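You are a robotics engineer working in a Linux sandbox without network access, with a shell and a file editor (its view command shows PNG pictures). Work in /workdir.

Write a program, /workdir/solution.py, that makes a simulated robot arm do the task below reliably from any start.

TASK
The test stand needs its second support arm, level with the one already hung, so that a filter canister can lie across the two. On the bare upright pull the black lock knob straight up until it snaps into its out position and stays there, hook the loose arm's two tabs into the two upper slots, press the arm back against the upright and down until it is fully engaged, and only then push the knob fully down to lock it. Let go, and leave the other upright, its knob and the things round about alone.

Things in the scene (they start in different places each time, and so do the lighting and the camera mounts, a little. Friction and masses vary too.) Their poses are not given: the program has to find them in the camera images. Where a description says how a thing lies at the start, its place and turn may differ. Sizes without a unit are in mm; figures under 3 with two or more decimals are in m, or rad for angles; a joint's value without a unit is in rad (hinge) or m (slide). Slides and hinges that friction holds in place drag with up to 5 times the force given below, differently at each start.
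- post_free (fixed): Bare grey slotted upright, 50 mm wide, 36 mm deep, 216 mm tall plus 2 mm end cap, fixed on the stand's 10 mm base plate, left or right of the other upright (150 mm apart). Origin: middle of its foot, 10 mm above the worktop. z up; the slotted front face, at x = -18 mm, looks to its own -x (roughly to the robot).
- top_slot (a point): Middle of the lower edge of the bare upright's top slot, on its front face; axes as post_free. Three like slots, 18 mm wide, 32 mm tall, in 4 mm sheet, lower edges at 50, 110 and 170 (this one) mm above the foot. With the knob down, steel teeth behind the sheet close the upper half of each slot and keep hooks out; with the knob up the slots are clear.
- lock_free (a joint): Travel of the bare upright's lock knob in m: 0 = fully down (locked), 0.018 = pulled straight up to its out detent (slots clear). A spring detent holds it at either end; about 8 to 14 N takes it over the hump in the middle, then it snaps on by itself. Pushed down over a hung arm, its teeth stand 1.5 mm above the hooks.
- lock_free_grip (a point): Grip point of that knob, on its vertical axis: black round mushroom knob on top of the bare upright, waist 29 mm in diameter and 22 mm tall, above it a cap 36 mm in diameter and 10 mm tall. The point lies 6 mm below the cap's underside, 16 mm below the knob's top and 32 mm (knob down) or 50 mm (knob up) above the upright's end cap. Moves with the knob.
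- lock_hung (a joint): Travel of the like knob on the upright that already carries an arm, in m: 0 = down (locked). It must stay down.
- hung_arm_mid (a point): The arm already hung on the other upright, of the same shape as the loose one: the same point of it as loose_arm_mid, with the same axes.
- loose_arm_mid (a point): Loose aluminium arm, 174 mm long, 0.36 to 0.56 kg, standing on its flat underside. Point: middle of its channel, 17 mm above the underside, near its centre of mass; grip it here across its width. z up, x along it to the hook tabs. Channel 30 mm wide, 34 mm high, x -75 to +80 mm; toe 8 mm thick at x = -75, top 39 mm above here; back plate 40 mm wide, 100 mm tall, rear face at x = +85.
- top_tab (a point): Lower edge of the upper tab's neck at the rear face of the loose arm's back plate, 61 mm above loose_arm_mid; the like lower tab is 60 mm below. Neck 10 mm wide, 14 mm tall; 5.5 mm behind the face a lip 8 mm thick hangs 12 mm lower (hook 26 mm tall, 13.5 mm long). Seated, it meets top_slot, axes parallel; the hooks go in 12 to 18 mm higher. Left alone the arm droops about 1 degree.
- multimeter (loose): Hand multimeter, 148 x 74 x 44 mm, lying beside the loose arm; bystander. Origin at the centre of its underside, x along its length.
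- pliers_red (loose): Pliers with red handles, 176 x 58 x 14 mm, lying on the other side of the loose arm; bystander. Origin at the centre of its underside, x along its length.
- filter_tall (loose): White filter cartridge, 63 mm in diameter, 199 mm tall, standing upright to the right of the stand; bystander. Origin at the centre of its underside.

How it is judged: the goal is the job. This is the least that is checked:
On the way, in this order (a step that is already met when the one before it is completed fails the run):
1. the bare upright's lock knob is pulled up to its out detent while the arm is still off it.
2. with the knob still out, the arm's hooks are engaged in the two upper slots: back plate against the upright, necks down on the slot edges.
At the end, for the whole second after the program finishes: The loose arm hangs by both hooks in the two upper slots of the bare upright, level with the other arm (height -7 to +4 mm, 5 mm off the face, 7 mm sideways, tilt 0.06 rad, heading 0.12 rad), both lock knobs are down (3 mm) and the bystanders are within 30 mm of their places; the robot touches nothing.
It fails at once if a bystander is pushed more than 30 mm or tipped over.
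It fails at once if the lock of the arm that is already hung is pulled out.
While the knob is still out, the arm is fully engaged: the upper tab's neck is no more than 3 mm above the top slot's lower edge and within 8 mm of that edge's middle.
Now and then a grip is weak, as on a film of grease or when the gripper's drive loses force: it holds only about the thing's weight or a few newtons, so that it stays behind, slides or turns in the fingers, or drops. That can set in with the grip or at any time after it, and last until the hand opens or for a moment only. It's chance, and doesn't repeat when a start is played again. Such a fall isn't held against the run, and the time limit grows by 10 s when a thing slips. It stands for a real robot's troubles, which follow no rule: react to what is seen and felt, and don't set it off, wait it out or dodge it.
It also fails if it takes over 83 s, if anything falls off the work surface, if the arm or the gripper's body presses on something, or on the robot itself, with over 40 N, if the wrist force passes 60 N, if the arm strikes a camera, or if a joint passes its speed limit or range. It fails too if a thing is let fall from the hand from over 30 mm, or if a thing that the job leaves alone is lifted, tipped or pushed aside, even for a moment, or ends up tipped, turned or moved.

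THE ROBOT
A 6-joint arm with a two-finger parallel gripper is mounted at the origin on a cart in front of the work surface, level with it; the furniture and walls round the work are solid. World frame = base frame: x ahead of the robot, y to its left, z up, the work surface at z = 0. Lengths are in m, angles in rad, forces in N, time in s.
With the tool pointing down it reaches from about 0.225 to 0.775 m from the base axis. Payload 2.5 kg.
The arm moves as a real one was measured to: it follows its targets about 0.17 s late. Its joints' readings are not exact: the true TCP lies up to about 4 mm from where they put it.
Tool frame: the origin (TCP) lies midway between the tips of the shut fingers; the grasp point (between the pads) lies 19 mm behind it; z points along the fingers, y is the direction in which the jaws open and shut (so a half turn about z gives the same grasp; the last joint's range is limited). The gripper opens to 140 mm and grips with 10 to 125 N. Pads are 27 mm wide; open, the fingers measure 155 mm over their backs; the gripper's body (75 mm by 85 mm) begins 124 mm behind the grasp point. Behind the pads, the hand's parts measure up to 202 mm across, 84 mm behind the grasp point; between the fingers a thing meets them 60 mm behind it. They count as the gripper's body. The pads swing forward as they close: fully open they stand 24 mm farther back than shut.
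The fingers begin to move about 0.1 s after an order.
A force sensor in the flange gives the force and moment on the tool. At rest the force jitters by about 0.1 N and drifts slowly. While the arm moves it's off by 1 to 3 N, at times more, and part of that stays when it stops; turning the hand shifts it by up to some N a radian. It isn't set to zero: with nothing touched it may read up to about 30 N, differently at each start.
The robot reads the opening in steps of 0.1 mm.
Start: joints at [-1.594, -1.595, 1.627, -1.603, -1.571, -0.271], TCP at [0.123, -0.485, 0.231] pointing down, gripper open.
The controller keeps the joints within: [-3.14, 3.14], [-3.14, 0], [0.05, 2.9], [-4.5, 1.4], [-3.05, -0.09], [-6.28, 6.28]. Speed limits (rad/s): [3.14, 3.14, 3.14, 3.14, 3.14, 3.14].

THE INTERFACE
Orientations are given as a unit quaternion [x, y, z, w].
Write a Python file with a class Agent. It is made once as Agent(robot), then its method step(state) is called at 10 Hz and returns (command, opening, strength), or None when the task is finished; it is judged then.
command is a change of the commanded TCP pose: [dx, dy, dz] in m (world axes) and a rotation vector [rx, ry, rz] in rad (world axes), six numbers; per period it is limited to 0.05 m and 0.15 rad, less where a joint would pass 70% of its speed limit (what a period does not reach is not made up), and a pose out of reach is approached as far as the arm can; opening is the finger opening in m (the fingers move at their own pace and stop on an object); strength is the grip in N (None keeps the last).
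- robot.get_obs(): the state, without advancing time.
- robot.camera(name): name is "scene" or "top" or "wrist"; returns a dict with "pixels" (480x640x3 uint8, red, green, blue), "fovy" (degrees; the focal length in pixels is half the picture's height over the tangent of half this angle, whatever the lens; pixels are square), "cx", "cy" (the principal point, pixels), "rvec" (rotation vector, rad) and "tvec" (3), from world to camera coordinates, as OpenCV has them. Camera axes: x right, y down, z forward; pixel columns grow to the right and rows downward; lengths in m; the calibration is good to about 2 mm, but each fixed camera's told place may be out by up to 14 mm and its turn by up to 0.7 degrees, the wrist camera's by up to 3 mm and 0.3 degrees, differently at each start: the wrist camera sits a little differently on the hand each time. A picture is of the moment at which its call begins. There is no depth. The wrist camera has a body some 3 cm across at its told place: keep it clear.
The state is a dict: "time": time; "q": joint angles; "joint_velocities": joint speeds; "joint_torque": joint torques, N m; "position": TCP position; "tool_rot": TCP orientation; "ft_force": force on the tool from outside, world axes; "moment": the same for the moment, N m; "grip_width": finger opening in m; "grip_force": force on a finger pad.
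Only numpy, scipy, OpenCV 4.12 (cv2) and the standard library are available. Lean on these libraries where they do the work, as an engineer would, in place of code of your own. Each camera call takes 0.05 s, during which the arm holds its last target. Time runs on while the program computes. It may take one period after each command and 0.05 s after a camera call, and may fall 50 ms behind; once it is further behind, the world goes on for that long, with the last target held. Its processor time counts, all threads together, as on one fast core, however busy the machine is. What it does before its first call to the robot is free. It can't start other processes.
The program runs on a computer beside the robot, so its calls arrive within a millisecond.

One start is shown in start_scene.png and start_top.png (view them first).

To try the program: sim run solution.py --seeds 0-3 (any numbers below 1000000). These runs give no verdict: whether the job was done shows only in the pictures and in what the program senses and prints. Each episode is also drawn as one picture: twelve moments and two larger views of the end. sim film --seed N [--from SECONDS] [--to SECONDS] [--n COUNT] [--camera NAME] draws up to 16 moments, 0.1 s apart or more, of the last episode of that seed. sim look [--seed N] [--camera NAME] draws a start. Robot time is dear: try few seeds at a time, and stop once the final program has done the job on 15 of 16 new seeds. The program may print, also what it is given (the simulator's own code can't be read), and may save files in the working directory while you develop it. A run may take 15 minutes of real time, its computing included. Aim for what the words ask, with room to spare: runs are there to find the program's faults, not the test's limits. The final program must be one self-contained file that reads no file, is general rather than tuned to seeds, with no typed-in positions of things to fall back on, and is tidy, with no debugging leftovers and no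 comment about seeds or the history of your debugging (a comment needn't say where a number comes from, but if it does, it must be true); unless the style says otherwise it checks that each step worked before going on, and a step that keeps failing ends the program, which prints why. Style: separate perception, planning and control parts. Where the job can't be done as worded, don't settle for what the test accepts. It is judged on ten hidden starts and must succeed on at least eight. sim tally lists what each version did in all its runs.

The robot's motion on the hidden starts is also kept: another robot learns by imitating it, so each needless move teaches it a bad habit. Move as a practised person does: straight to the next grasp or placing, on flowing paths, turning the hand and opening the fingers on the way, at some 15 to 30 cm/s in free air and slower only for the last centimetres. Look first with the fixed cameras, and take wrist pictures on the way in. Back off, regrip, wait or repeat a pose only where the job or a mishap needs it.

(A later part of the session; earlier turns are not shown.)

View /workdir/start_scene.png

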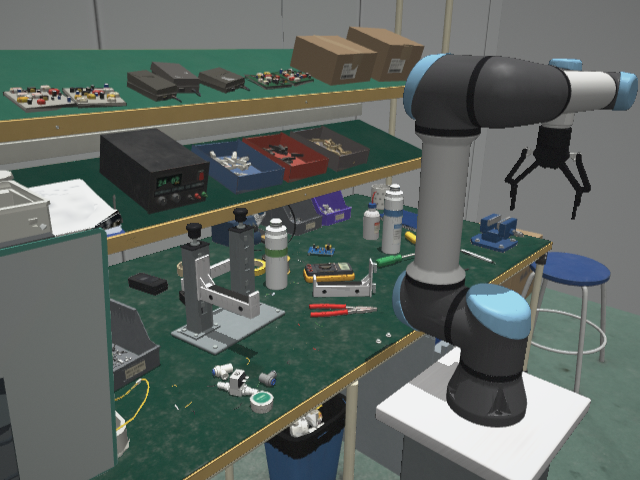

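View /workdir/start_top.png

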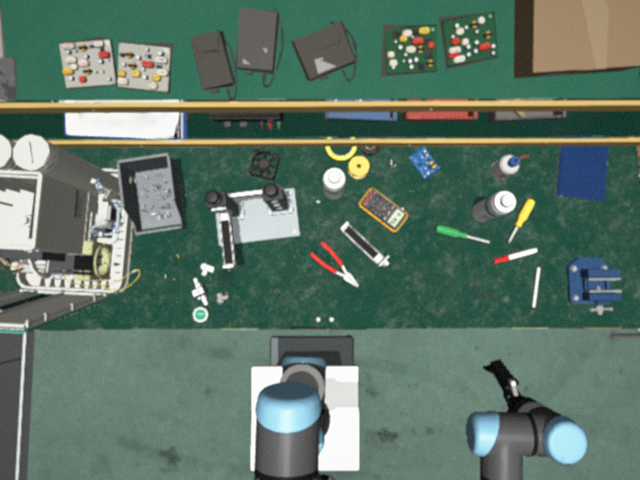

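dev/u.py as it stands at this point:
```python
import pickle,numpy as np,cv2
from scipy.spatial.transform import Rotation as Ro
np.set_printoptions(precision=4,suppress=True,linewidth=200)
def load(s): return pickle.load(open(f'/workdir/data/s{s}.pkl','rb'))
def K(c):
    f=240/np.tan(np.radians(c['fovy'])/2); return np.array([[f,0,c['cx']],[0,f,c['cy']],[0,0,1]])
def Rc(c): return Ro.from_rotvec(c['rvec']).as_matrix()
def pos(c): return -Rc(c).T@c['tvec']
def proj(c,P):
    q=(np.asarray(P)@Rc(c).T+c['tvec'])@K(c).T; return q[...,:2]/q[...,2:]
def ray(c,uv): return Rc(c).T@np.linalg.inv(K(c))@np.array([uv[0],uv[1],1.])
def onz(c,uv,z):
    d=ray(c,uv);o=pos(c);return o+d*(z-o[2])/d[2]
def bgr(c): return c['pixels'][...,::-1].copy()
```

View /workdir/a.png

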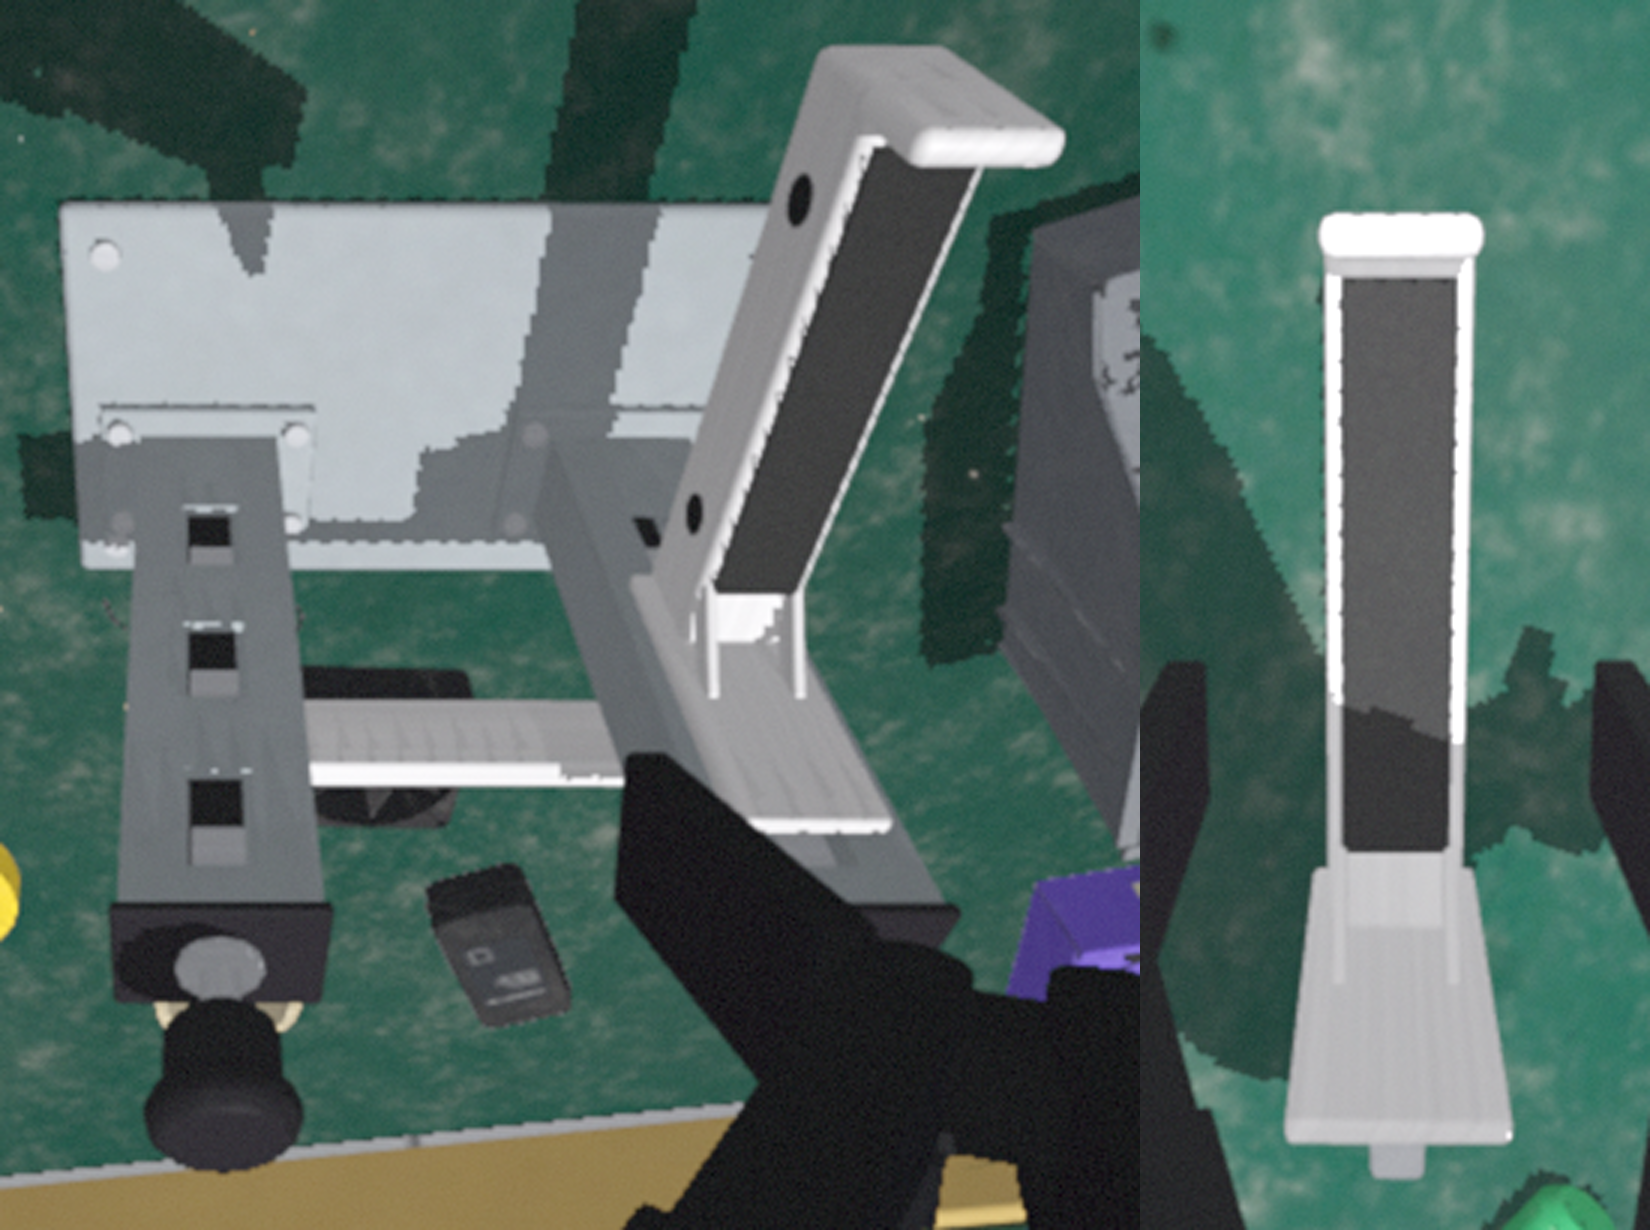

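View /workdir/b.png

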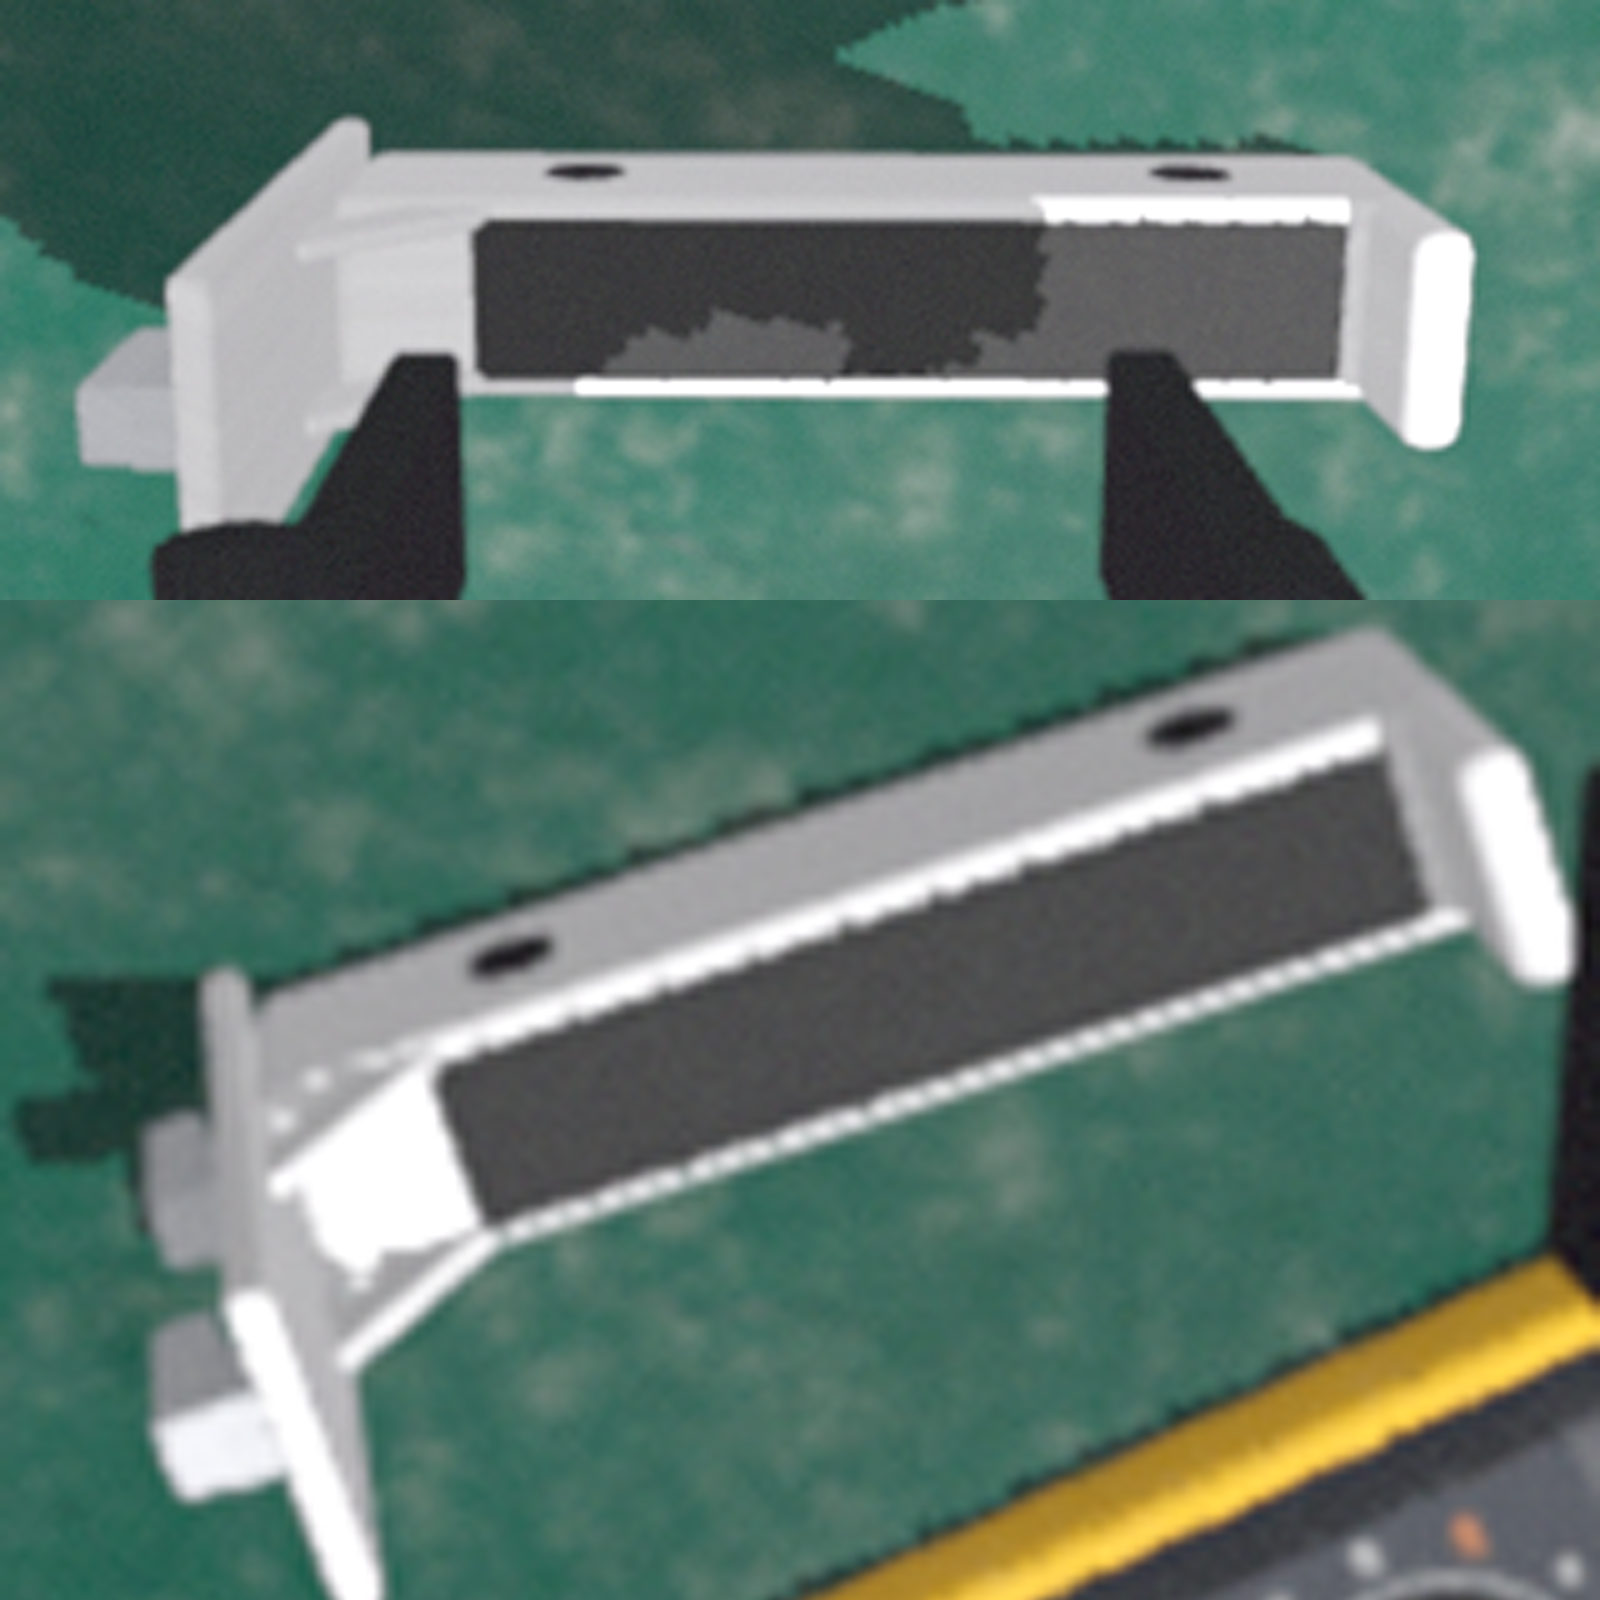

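```bash
cd /workdir/dev; cat > per.py <<'E'
import cv2
import numpy as np
from scipy.spatial.transform import Rotation

cv2.setNumThreads(1)
MM = 1e-3
UP = np.array([0.0, 0.0, 1.0])


class Pose:
    """Rigid transform: `a @ b` composes, `a(points)` maps points."""

    def __init__(self, p=(0, 0, 0), R=None):
        self.p = np.array(p, float)
        self.R = np.eye(3) if R is None else R

    def __matmul__(self, other):
        return Pose(self(other.p), self.R @ other.R)

    def __call__(self, points):
        return np.asarray(points) @ self.R.T + self.p

    def inv(self):
        return Pose(-self.p @ self.R, self.R.T)

    def shifted(self, offset):
        return Pose(self.p + offset, self.R)

    @property
    def yaw(self):
        return np.arctan2(self.R[1, 0], self.R[0, 0])


def turn(rotvec):
    return Rotation.from_rotvec(rotvec).as_matrix()


def rotvec(R):
    return Rotation.from_matrix(R).as_rotvec()


def unit(v):
    return v / np.maximum(np.linalg.norm(v, axis=-1, keepdims=True), 1e-12)


MAT, BLACK, GREY, PLATE, ALU, HIDDEN = range(6)
COLOURS = np.array([[45, 105, 85], [40, 40, 42], [100, 105, 110], [165, 170, 175], [195, 195, 195], [0, 0, 0]], float)


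class View:
    """One picture with its calibration."""

    def __init__(self, shot):
        self.pixels = shot["pixels"]
        self.focal = self.pixels.shape[0] / 2 / np.tan(np.radians(shot["fovy"]) / 2)
        self.centre = np.array([shot["cx"], shot["cy"]])
        self.from_world = Pose(shot["tvec"], turn(shot["rvec"]))
        self.eye = self.from_world.inv().p
        self.smooth = cv2.GaussianBlur(self.pixels.astype(np.float32), (0, 0), 0.8)

    def project(self, points):
        c = self.from_world(points)
        return self.focal * c[..., :2] / np.maximum(c[..., 2:], 1e-3) + self.centre

    def on_level(self, uv, z):
        ray = np.r_[(np.asarray(uv) - self.centre) / self.focal, 1.0] @ self.from_world.R
        return self.eye + ray * (z - self.eye[2]) / ray[2]

    def contains(self, uv, margin=4):
        size = np.array(self.pixels.shape[1::-1])
        return np.all((uv > margin) & (uv < size - margin), axis=-1)


def sample(image, uv):
    return cv2.remap(image, uv.astype(np.float32), None, cv2.INTER_LINEAR, borderMode=cv2.BORDER_REPLICATE)


class Model:
    """Union of boxes and upright cylinders, each (material, x0, x1, y0, y1, z0, z1) in mm."""

    def __init__(self, boxes, cylinders=(), spacing=5 * MM):
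        solids = np.array(list(boxes) + list(cylinders), float)
        self.material = solids[:, 0].astype(int)
        self.lo, self.hi = solids[:, 1::2] * MM, solids[:, 2::2] * MM
        self.round = np.arange(len(solids)) >= len(boxes)
        points, tangents, owners = [], [], []
        for i, (lo, hi) in enumerate(zip(self.lo, self.hi)):
            for fraction, tangent in self._rims(hi - lo, self.round[i], spacing):
                points.append(lo + fraction * (hi - lo))
                tangents.append(np.broadcast_to(tangent, fraction.shape))
                owners.append(np.full(len(fraction), i))
        self.points, self.tangents, self.owners = map(np.concatenate, (points, tangents, owners))

    @staticmethod
    def _rims(size, is_round, spacing):
        if is_round:
            a = np.linspace(0, 2 * np.pi, int(2 * np.pi * size[0] / spacing), endpoint=False)
            for level in (0, 1):
                yield (np.c_[(1 + np.cos(a)) / 2, (1 + np.sin(a)) / 2, np.full_like(a, level)],
                       np.c_[-np.sin(a), np.cos(a), 0 * a])
            return
        for axis in range(3):
            count = int(round(size[axis] / spacing))
            for corner in ((0, 0), (0, 1), (1, 0), (1, 1)):
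                fraction = np.empty((count, 3))
                fraction[:, axis] = (np.arange(count) + 0.5) / max(count, 1)
                fraction[:, [(axis + 1) % 3, (axis + 2) % 3]] = corner
                yield fraction, np.eye(3)[axis]

    def cast(self, eye, targets):
        """First hit of each ray: its depth (1 at the target) and material."""
        d = (targets - eye).astype(np.float32)
        d[d == 0] = 1e-9
        near, far = [], []
        for axis in range(3):
            a = (self.lo[:, axis, None] - eye[axis]).astype(np.float32) / d[:, axis]
            b = (self.hi[:, axis, None] - eye[axis]).astype(np.float32) / d[:, axis]
            near.append(np.minimum(a, b))
            far.append(np.maximum(a, b))
        for i in np.flatnonzero(self.round):
            offset = (self.lo[i, :2] + self.hi[i, :2]) / 2 - eye[:2]
            dd = np.sum(d[:, :2] ** 2, axis=1)
            middle = d[:, :2] @ offset / dd
            square = middle ** 2 - (offset @ offset - ((self.hi[i, 0] - self.lo[i, 0]) / 2) ** 2) / dd
            half = np.sign(square) * np.sqrt(np.abs(square))
            near[0][i], far[0][i] = middle - half, middle + half
        near, far = np.max(near, axis=0), np.min(far, axis=0)
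        near[(near > far) | (far < 0)] = np.inf
        depth = near.min(axis=0)
        return depth, np.where(np.isfinite(depth), self.material[near.argmin(axis=0)], MAT)

    def contour(self, view, pose):
        """Visible edge points between unlike materials."""
        eye = pose.inv()(view.eye)
        index = np.flatnonzero(view.contains(view.project(pose(self.points))))
        index = index[self.cast(eye, self.points[index])[0] > 0.997]
        p = self.points[index]
        side = 0.6 * MM * unit(np.cross(self.tangents[index], p - eye))
        a, b = self.cast(eye, p + side)[1], self.cast(eye, p - side)[1]
        own = self.material[self.owners[index]]
        keep = (a != b) & ((a == own) | (b == own)) & (np.maximum(a, b) != HIDDEN)
        index, p, side, a, b = (x[keep] for x in (index, p, side, a, b))
        uv = view.project(pose(p))
        along = unit(view.project(pose(p + MM * self.tangents[index])) - uv)
        normal = np.c_[-along[:, 1], along[:, 0]]
        normal *= np.sign(np.sum(normal * (view.project(pose(p + side)) - uv), axis=1))[:, None]
        return index, p, normal, unit(COLOURS[a] - COLOURS[b])


def find_edges(view, uv, normal, contrast, reach):
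    """Offset along each normal of the best nearby edge of the expected contrast, and its strength."""
    steps = np.arange(-reach - 2, reach + 3)
    profile = np.einsum("nsc,nc->ns", sample(view.smooth, uv[:, None] + steps[:, None] * normal[:, None]), contrast)
    slope = (profile[:, 2:] - profile[:, :-2]) / 2
    left, mid, right = slope[:, :-2], slope[:, 1:-1], slope[:, 2:]
    steps = steps[2:-2]
    merit = np.where((mid >= left) & (mid > right), mid, 0) * np.exp(-(steps / reach) ** 2)
    at = np.arange(len(uv)), merit.argmax(axis=1)
    fraction = (right[at] - left[at]) / np.maximum(2 * (2 * mid[at] - left[at] - right[at]), 1e-6)
    return steps[at[1]] + fraction, np.where(merit[at] > 0, mid[at], 0)
E
cat > bundle.py <<'E'
from u import *
from per import *
from scipy.optimize import least_squares
p,l=pickle.load(open('../data/survey.pkl','rb'))
V=[View(c) for c in p]
D=dict(s0=-65,s1=57,sw=11.5,sz=19,t0=-75,t1=-67,tw=15,tz=39,cw=15,bw=20,bz=83,b1=85,h1=98.5,
  px0=-100,px1=35,pw=120,cx=19,cy=26,kr=18,kz=273,bx0=18,bx1=26,bz0=100,bz1=130)
def arm(d): 
    g=type('G',(),d)
    return [(ALU,-75,80,-g.cw,g.cw,-17,17),(ALU,g.t0,g.t1,-g.tw,g.tw,17,g.tz),(BLACK,g.s0,g.s1,-g.sw,g.sw,17,g.sz),(ALU,80,g.b1,-g.bw,g.bw,-17,g.bz),(ALU,85,g.h1,-5,5,49,75),(ALU,85,g.h1,-5,5,-11,15)]
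def stand(d):
    g=type('G',(),d)
    b=[(PLATE,g.px0,g.px1,-g.pw,g.pw,0,10),(ALU,g.bx0,g.bx1,-100,100,g.bz0,g.bz1)];c=[]
    for y in(-75,75):
        b+=[(GREY,-18,18,y-25,y+25,10,226),(BLACK,-g.cx,g.cx,y-g.cy,y+g.cy,226,228)]
        c+=[(BLACK,-g.kr,g.kr,y-g.kr,y+g.kr,266,g.kz),(BLACK,-14.5,14.5,y-14.5,y+14.5,244,266),(GREY,-10,10,y-10,y+10,228,233)]
    for m,x0,x1,y0,y1,z0,z1 in arm(d)[:4]: b.append((m,x0-103,x1-103,y0+75,y1+75,z0+119,z1+119))
    return b,c
def P(x): return Pose(x[:3],turn([0,0,x[5]])@turn([x[3],x[4],0]))
def draw(v,m,pose,f=2):
    im=cv2.resize(v.pixels[...,::-1],None,fx=f,fy=f,interpolation=cv2.INTER_CUBIC)
    for q in v.project(pose(m.contour(v,pose)[1])): cv2.circle(im,tuple(int(round(a)) for a in (q+.5)*f-.5),1,(0,0,255),-1)
    return im
def tri(obs):
    A=0;b=0
    for i,uv in obs:
        d=unit(ray(p[i],uv));M=np.eye(3)-np.outer(d,d);A=A+M;b=b+M@pos(p[i])
    return np.linalg.solve(A,b)
if __name__=='__main__':
    k1=tri([(10,(224,253)),(11,(217,419)),(8,(333,320))]);k2=tri([(10,(448,253)),(11,(453,419)),(8,(550,321))])
    mid=(k1+k2)/2;yaw=np.arctan2(*(k2-k1)[1::-1])-np.pi/2;S=Pose([mid[0],mid[1],0],turn([0,0,yaw]));print(k1,k2,yaw)
    for nm,o in dict(fr=[(10,(227,121)),(11,(224,206)),(12,(280,97))],back=[(12,(287,220)),(11,(226,323))],bar=[(12,(363,292)),(11,(270,361))],barlow=[(12,(363,264)),(11,(273,340))]).items(): print(nm,S.inv()(tri(o))*1000)
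    a=tri([(3,(324,167+0)),(4,(326,143)),(5,(326,40))]);b=tri([(3,(324,292)),(4,(325,333)),(5,(325,215))]);print(a,b,np.linalg.norm(a-b))
E
python bundle.py
```

```text
[0.6026 0.083  0.2667] [0.6335 0.2314 0.2687] -0.20522522705316626
fr [-100.4547 -124.2471    4.0875]
back [  42.457  -125.331    19.6826]
bar [ 14.8243 -50.6435 160.8239]
barlow [  6.8233 -49.8877 134.1952]
[ 0.4422 -0.2041  0.0836] [ 0.4817 -0.3114  0.0341] 0.12463405155346911
```

```bash
cd /workdir/dev; cat > bundle2.py <<'E'
from bundle import *
D.update(px1=38,bz0=105,bz1=135)
xs=np.array([.618,.157,0,0,0,-.205]); xa=np.array([.464,-.264,.017,0,0,np.radians(-70)])
SV=range(6,14);AV=range(0,7)
keys=[k for k in D if k not in('bx0','b1')]
def models(d): return Model(*stand(d)),Model(arm(d))
def pts(d,base):
    out=[]
    for (b,c),m in zip((stand(d),(arm(d),[])),base):
        s=np.array(b+c,float);lo,hi=s[:,1::2]*MM,s[:,2::2]*MM
        fr=(m.points-m.lo[m.owners])/(m.hi-m.lo)[m.owners]
        out.append(lo[m.owners]+fr*(hi-lo)[m.owners])
    return out
for it,reach in enumerate([12,12,8,8,5,5,4,3,3,3]):
    M=models(D);obs=[]
    for j,(vs,x) in enumerate(((SV,xs),(AV,xa))):
        for i in vs:
            idx,q,n,c=M[j].contour(V[i],P(x));uv=V[i].project(P(x)(q));o,s=find_edges(V[i],uv,n,c,reach);k=s>8
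            obs.append((j,i,idx[k],n[k],(np.sum(uv*n,1)+o)[k]))
    d0=np.array([D[k] for k in keys],float)
    def res(z,pr=True):
        d=dict(D);d.update(zip(keys,z[12:]));Q=pts(d,M)
        r=[np.sum(V[i].project(P(z[6*j:6*j+6])(Q[j][idx]))*n,1)-t for j,i,idx,n,t in obs]
        if not pr: return r
        return np.concatenate(r+[(z[12:]-d0)*(10 if it<2 else .3)])
    z=least_squares(res,np.r_[xs,xa,d0],loss='cauchy',f_scale=max(.5,reach/5),x_scale='jac',max_nfev=15).x
    xs,xa=z[:6],z[6:12];D.update(zip(keys,z[12:]))
print(xs,xa,{k:round(float(v),1) for k,v in D.items()});print([(len(r),round(float(np.median(abs(r))),2)) for r in res(z,0)])
M=models(D)
cv2.imwrite('../a.png',np.vstack([np.hstack([draw(V[11],M[0],P(xs))[200:,300:1100],draw(V[12],M[0],P(xs))[100:860,480:]]),np.hstack([draw(V[13],M[0],P(xs))[200:,200:1000],draw(V[2],M[1],P(xa))[200:,250:1050]])]))
E
python bundle2.py
```

View /workdir/a.png

```text
[ 0.618   0.157   0.0016  0.0007 -0.004  -0.2128] [ 0.461  -0.2545  0.0265  0.0068 -0.0043 -1.2247] {'s0': -63.3, 's1': 59.1, 'sw': 11.4, 'sz': 17.2, 't0': -74.1, 't1': -67.8, 'tw': 14.5, 'tz': 38.2, 'cw': 14.4, 'bw': 19.6, 'bz': 82.0, 'b1': 85.0, 'h1': 93.9, 'px0': -99.9, 'px1': 48.1, 'pw': 124.3, 'cx': 20.1, 'cy': 26.9, 'kr': 17.5, 'kz': 271.4, 'bx0': 18.0, 'bx1': 28.4, 'bz0': 115.9, 'bz1': 143.8}
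[(294, 1.35), (565, 0.28), (636, 0.2), (567, 0.28), (602, 0.28), (679, 0.31), (598, 0.39), (512, 2.71), (249, 0.41), (236, 1.25), (201, 0.29), (233, 0.3), (221, 0.37), (240, 0.2), (291, 0.77)]
```

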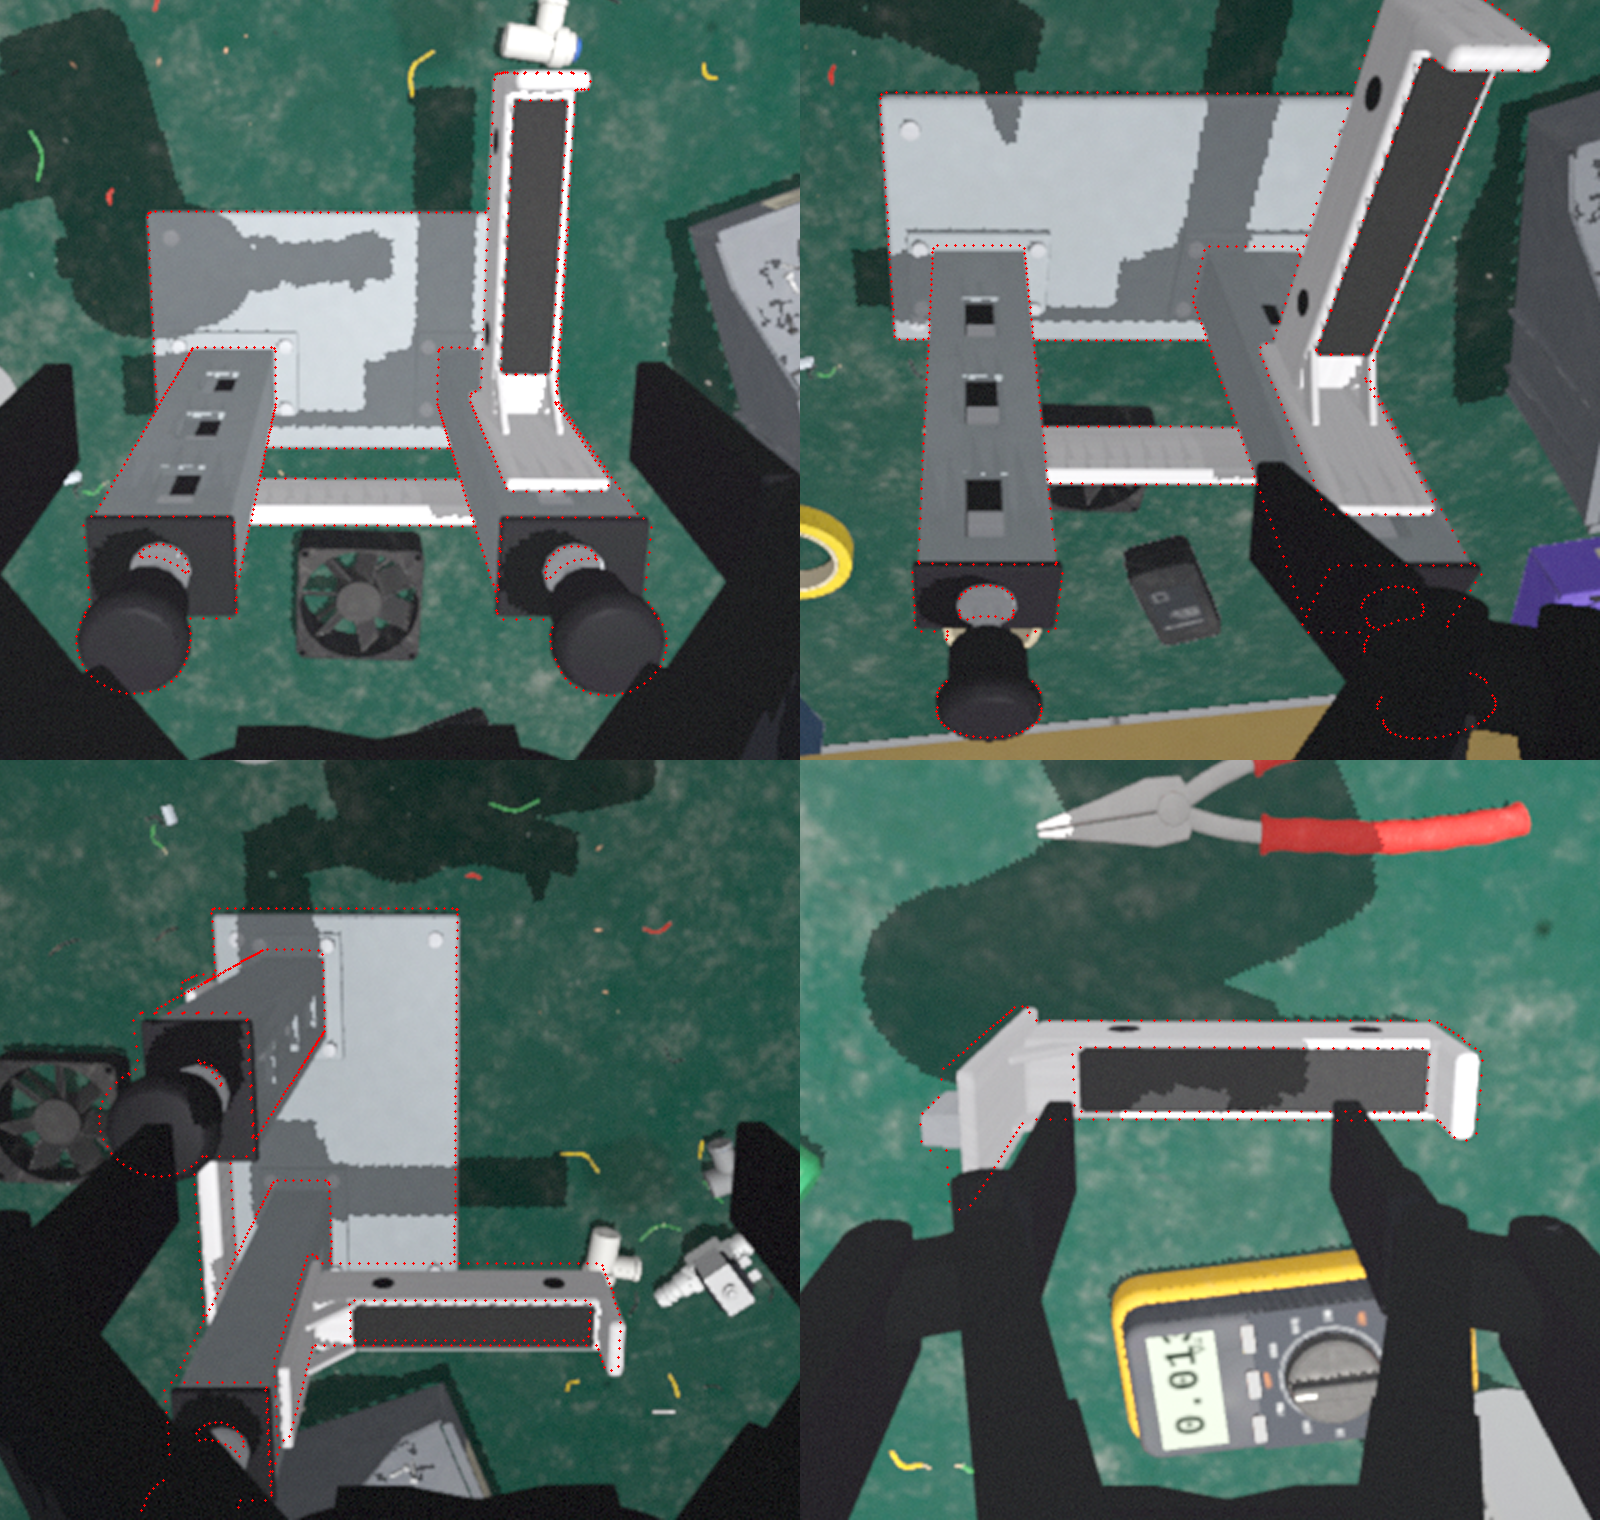

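```bash
cd /workdir/dev; cat > bundle2.py <<'E'
from bundle import *
D.update(px1=48,pw=125,bz0=115,bz1=145,bx1=28,cx=20,cy=27,s1=59,s0=-63,hx=0,hz=0,hp=0)
xs=np.array([.618,.157,0,0,0,-.213]); xa=np.array([.461,-.2545,.019,0,0,np.radians(-70)]);xc=np.zeros(7)
SV=range(6,14);AV=range(0,7)
keys=[k for k in D if k not in('bx0','b1','h1','bz','tz')]
def models(d): return Model(*stand(d)),Model(arm(d))
base=[v.from_world for v in V]
def setc(xc):
    E=Pose(xc[:3],turn(xc[3:6]))
    for v,b in zip(V,base): v.from_world=E@b;v.eye=v.from_world.inv().p
def pts(d,base):
    out=[]
    for (b,c),m in zip((stand(d),(arm(d),[])),base):
        s=np.array(b+c,float);lo,hi=s[:,1::2]*MM,s[:,2::2]*MM
        fr=(m.points-m.lo[m.owners])/(m.hi-m.lo)[m.owners]
        q=lo[m.owners]+fr*(hi-lo)[m.owners]
        if c:
            k=(m.owners>=6)&(m.owners<10);o=np.array([-.018,0,.18])
            q[k]=(q[k]-o)@turn([0,np.radians(d['hp']),0]).T+o+[d['hx']*MM,0,d['hz']*MM]
        out.append(q)
    return out
for it,reach in enumerate([10,10,8,8,5,5,4,3,3,3]):
    setc(xc);M=models(D);obs=[]
    for j,(vs,x) in enumerate(((SV,xs),(AV,xa))):
        for i in vs:
            idx,q,n,c=M[j].contour(V[i],P(x));uv=V[i].project(P(x)(q));o,s=find_edges(V[i],uv,n,c,reach);k=s>8
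            obs.append((j,i,idx[k],n[k],(np.sum(uv*n,1)+o)[k]))
    d0=np.array([D[k] for k in keys],float)
    def res(z,pr=True):
        d=dict(D);d.update(zip(keys,z[19:]));Q=pts(d,M);setc(z[12:19]);r=[]
        for j,i,idx,n,t in obs:
            uv=V[i].project(P(z[6*j:6*j+6])(Q[j][idx]));e=uv-V[i].centre;uv=uv+e*z[18]*np.sum(e*e,1)[:,None]/420**2
            r.append(np.sum(uv*n,1)-t)
        if not pr: return r
        return np.concatenate(r+[(z[19:]-d0)*(10 if it<2 else .3),z[12:15]/.002,z[15:18]/.003])
    z=least_squares(res,np.r_[xs,xa,xc,d0],loss='cauchy',f_scale=max(.5,reach/5),x_scale='jac',max_nfev=15).x
    xs,xa,xc=z[:6],z[6:12],z[12:19];D.update(zip(keys,z[19:]))
print(xs,xa,xc,{k:round(float(v),1) for k,v in D.items()});print([(len(r),round(float(np.median(abs(r))),2)) for r in res(z,0)])
M=models(D)
cv2.imwrite('../a.png',np.vstack([np.hstack([draw(V[4],M[1],P(xa))[200:,300:1100],draw(V[0],M[1],P(xa),4)[800:1560,1200:2000]]),np.hstack([draw(V[13],M[0],P(xs))[200:,200:1000],draw(V[2],M[1],P(xa))[200:,250:1050]])]))
E
python bundle2.py
```

View /workdir/a.png

```text
[ 0.6156  0.1586 -0.0002  0.0018 -0.0029 -0.2077] [ 0.4604 -0.2525  0.0176  0.0007 -0.0034 -1.2218] [ 0.0003  0.0013  0.0002 -0.0036 -0.0025  0.0044  0.0015] {'s0': -63.6, 's1': 59.7, 'sw': 11.5, 'sz': 17.0, 't0': -74.3, 't1': -67.6, 'tw': 14.3, 'tz': 39.0, 'cw': 14.8, 'bw': 19.8, 'bz': 83.0, 'b1': 85.0, 'h1': 98.5, 'px0': -100.3, 'px1': 47.9, 'pw': 124.5, 'cx': 20.0, 'cy': 26.9, 'kr': 17.4, 'kz': 272.4, 'bx0': 18.0, 'bx1': 28.4, 'bz0': 116.2, 'bz1': 144.0, 'hx': -0.4, 'hz': 0.5, 'hp': 0.2}
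[(294, 0.71), (449, 0.33), (525, 0.29), (448, 0.28), (487, 0.35), (571, 0.21), (492, 0.43), (460, 0.29), (138, 0.38), (139, 0.11), (124, 0.21), (124, 0.24), (124, 0.15), (130, 0.17), (160, 0.36)]
```

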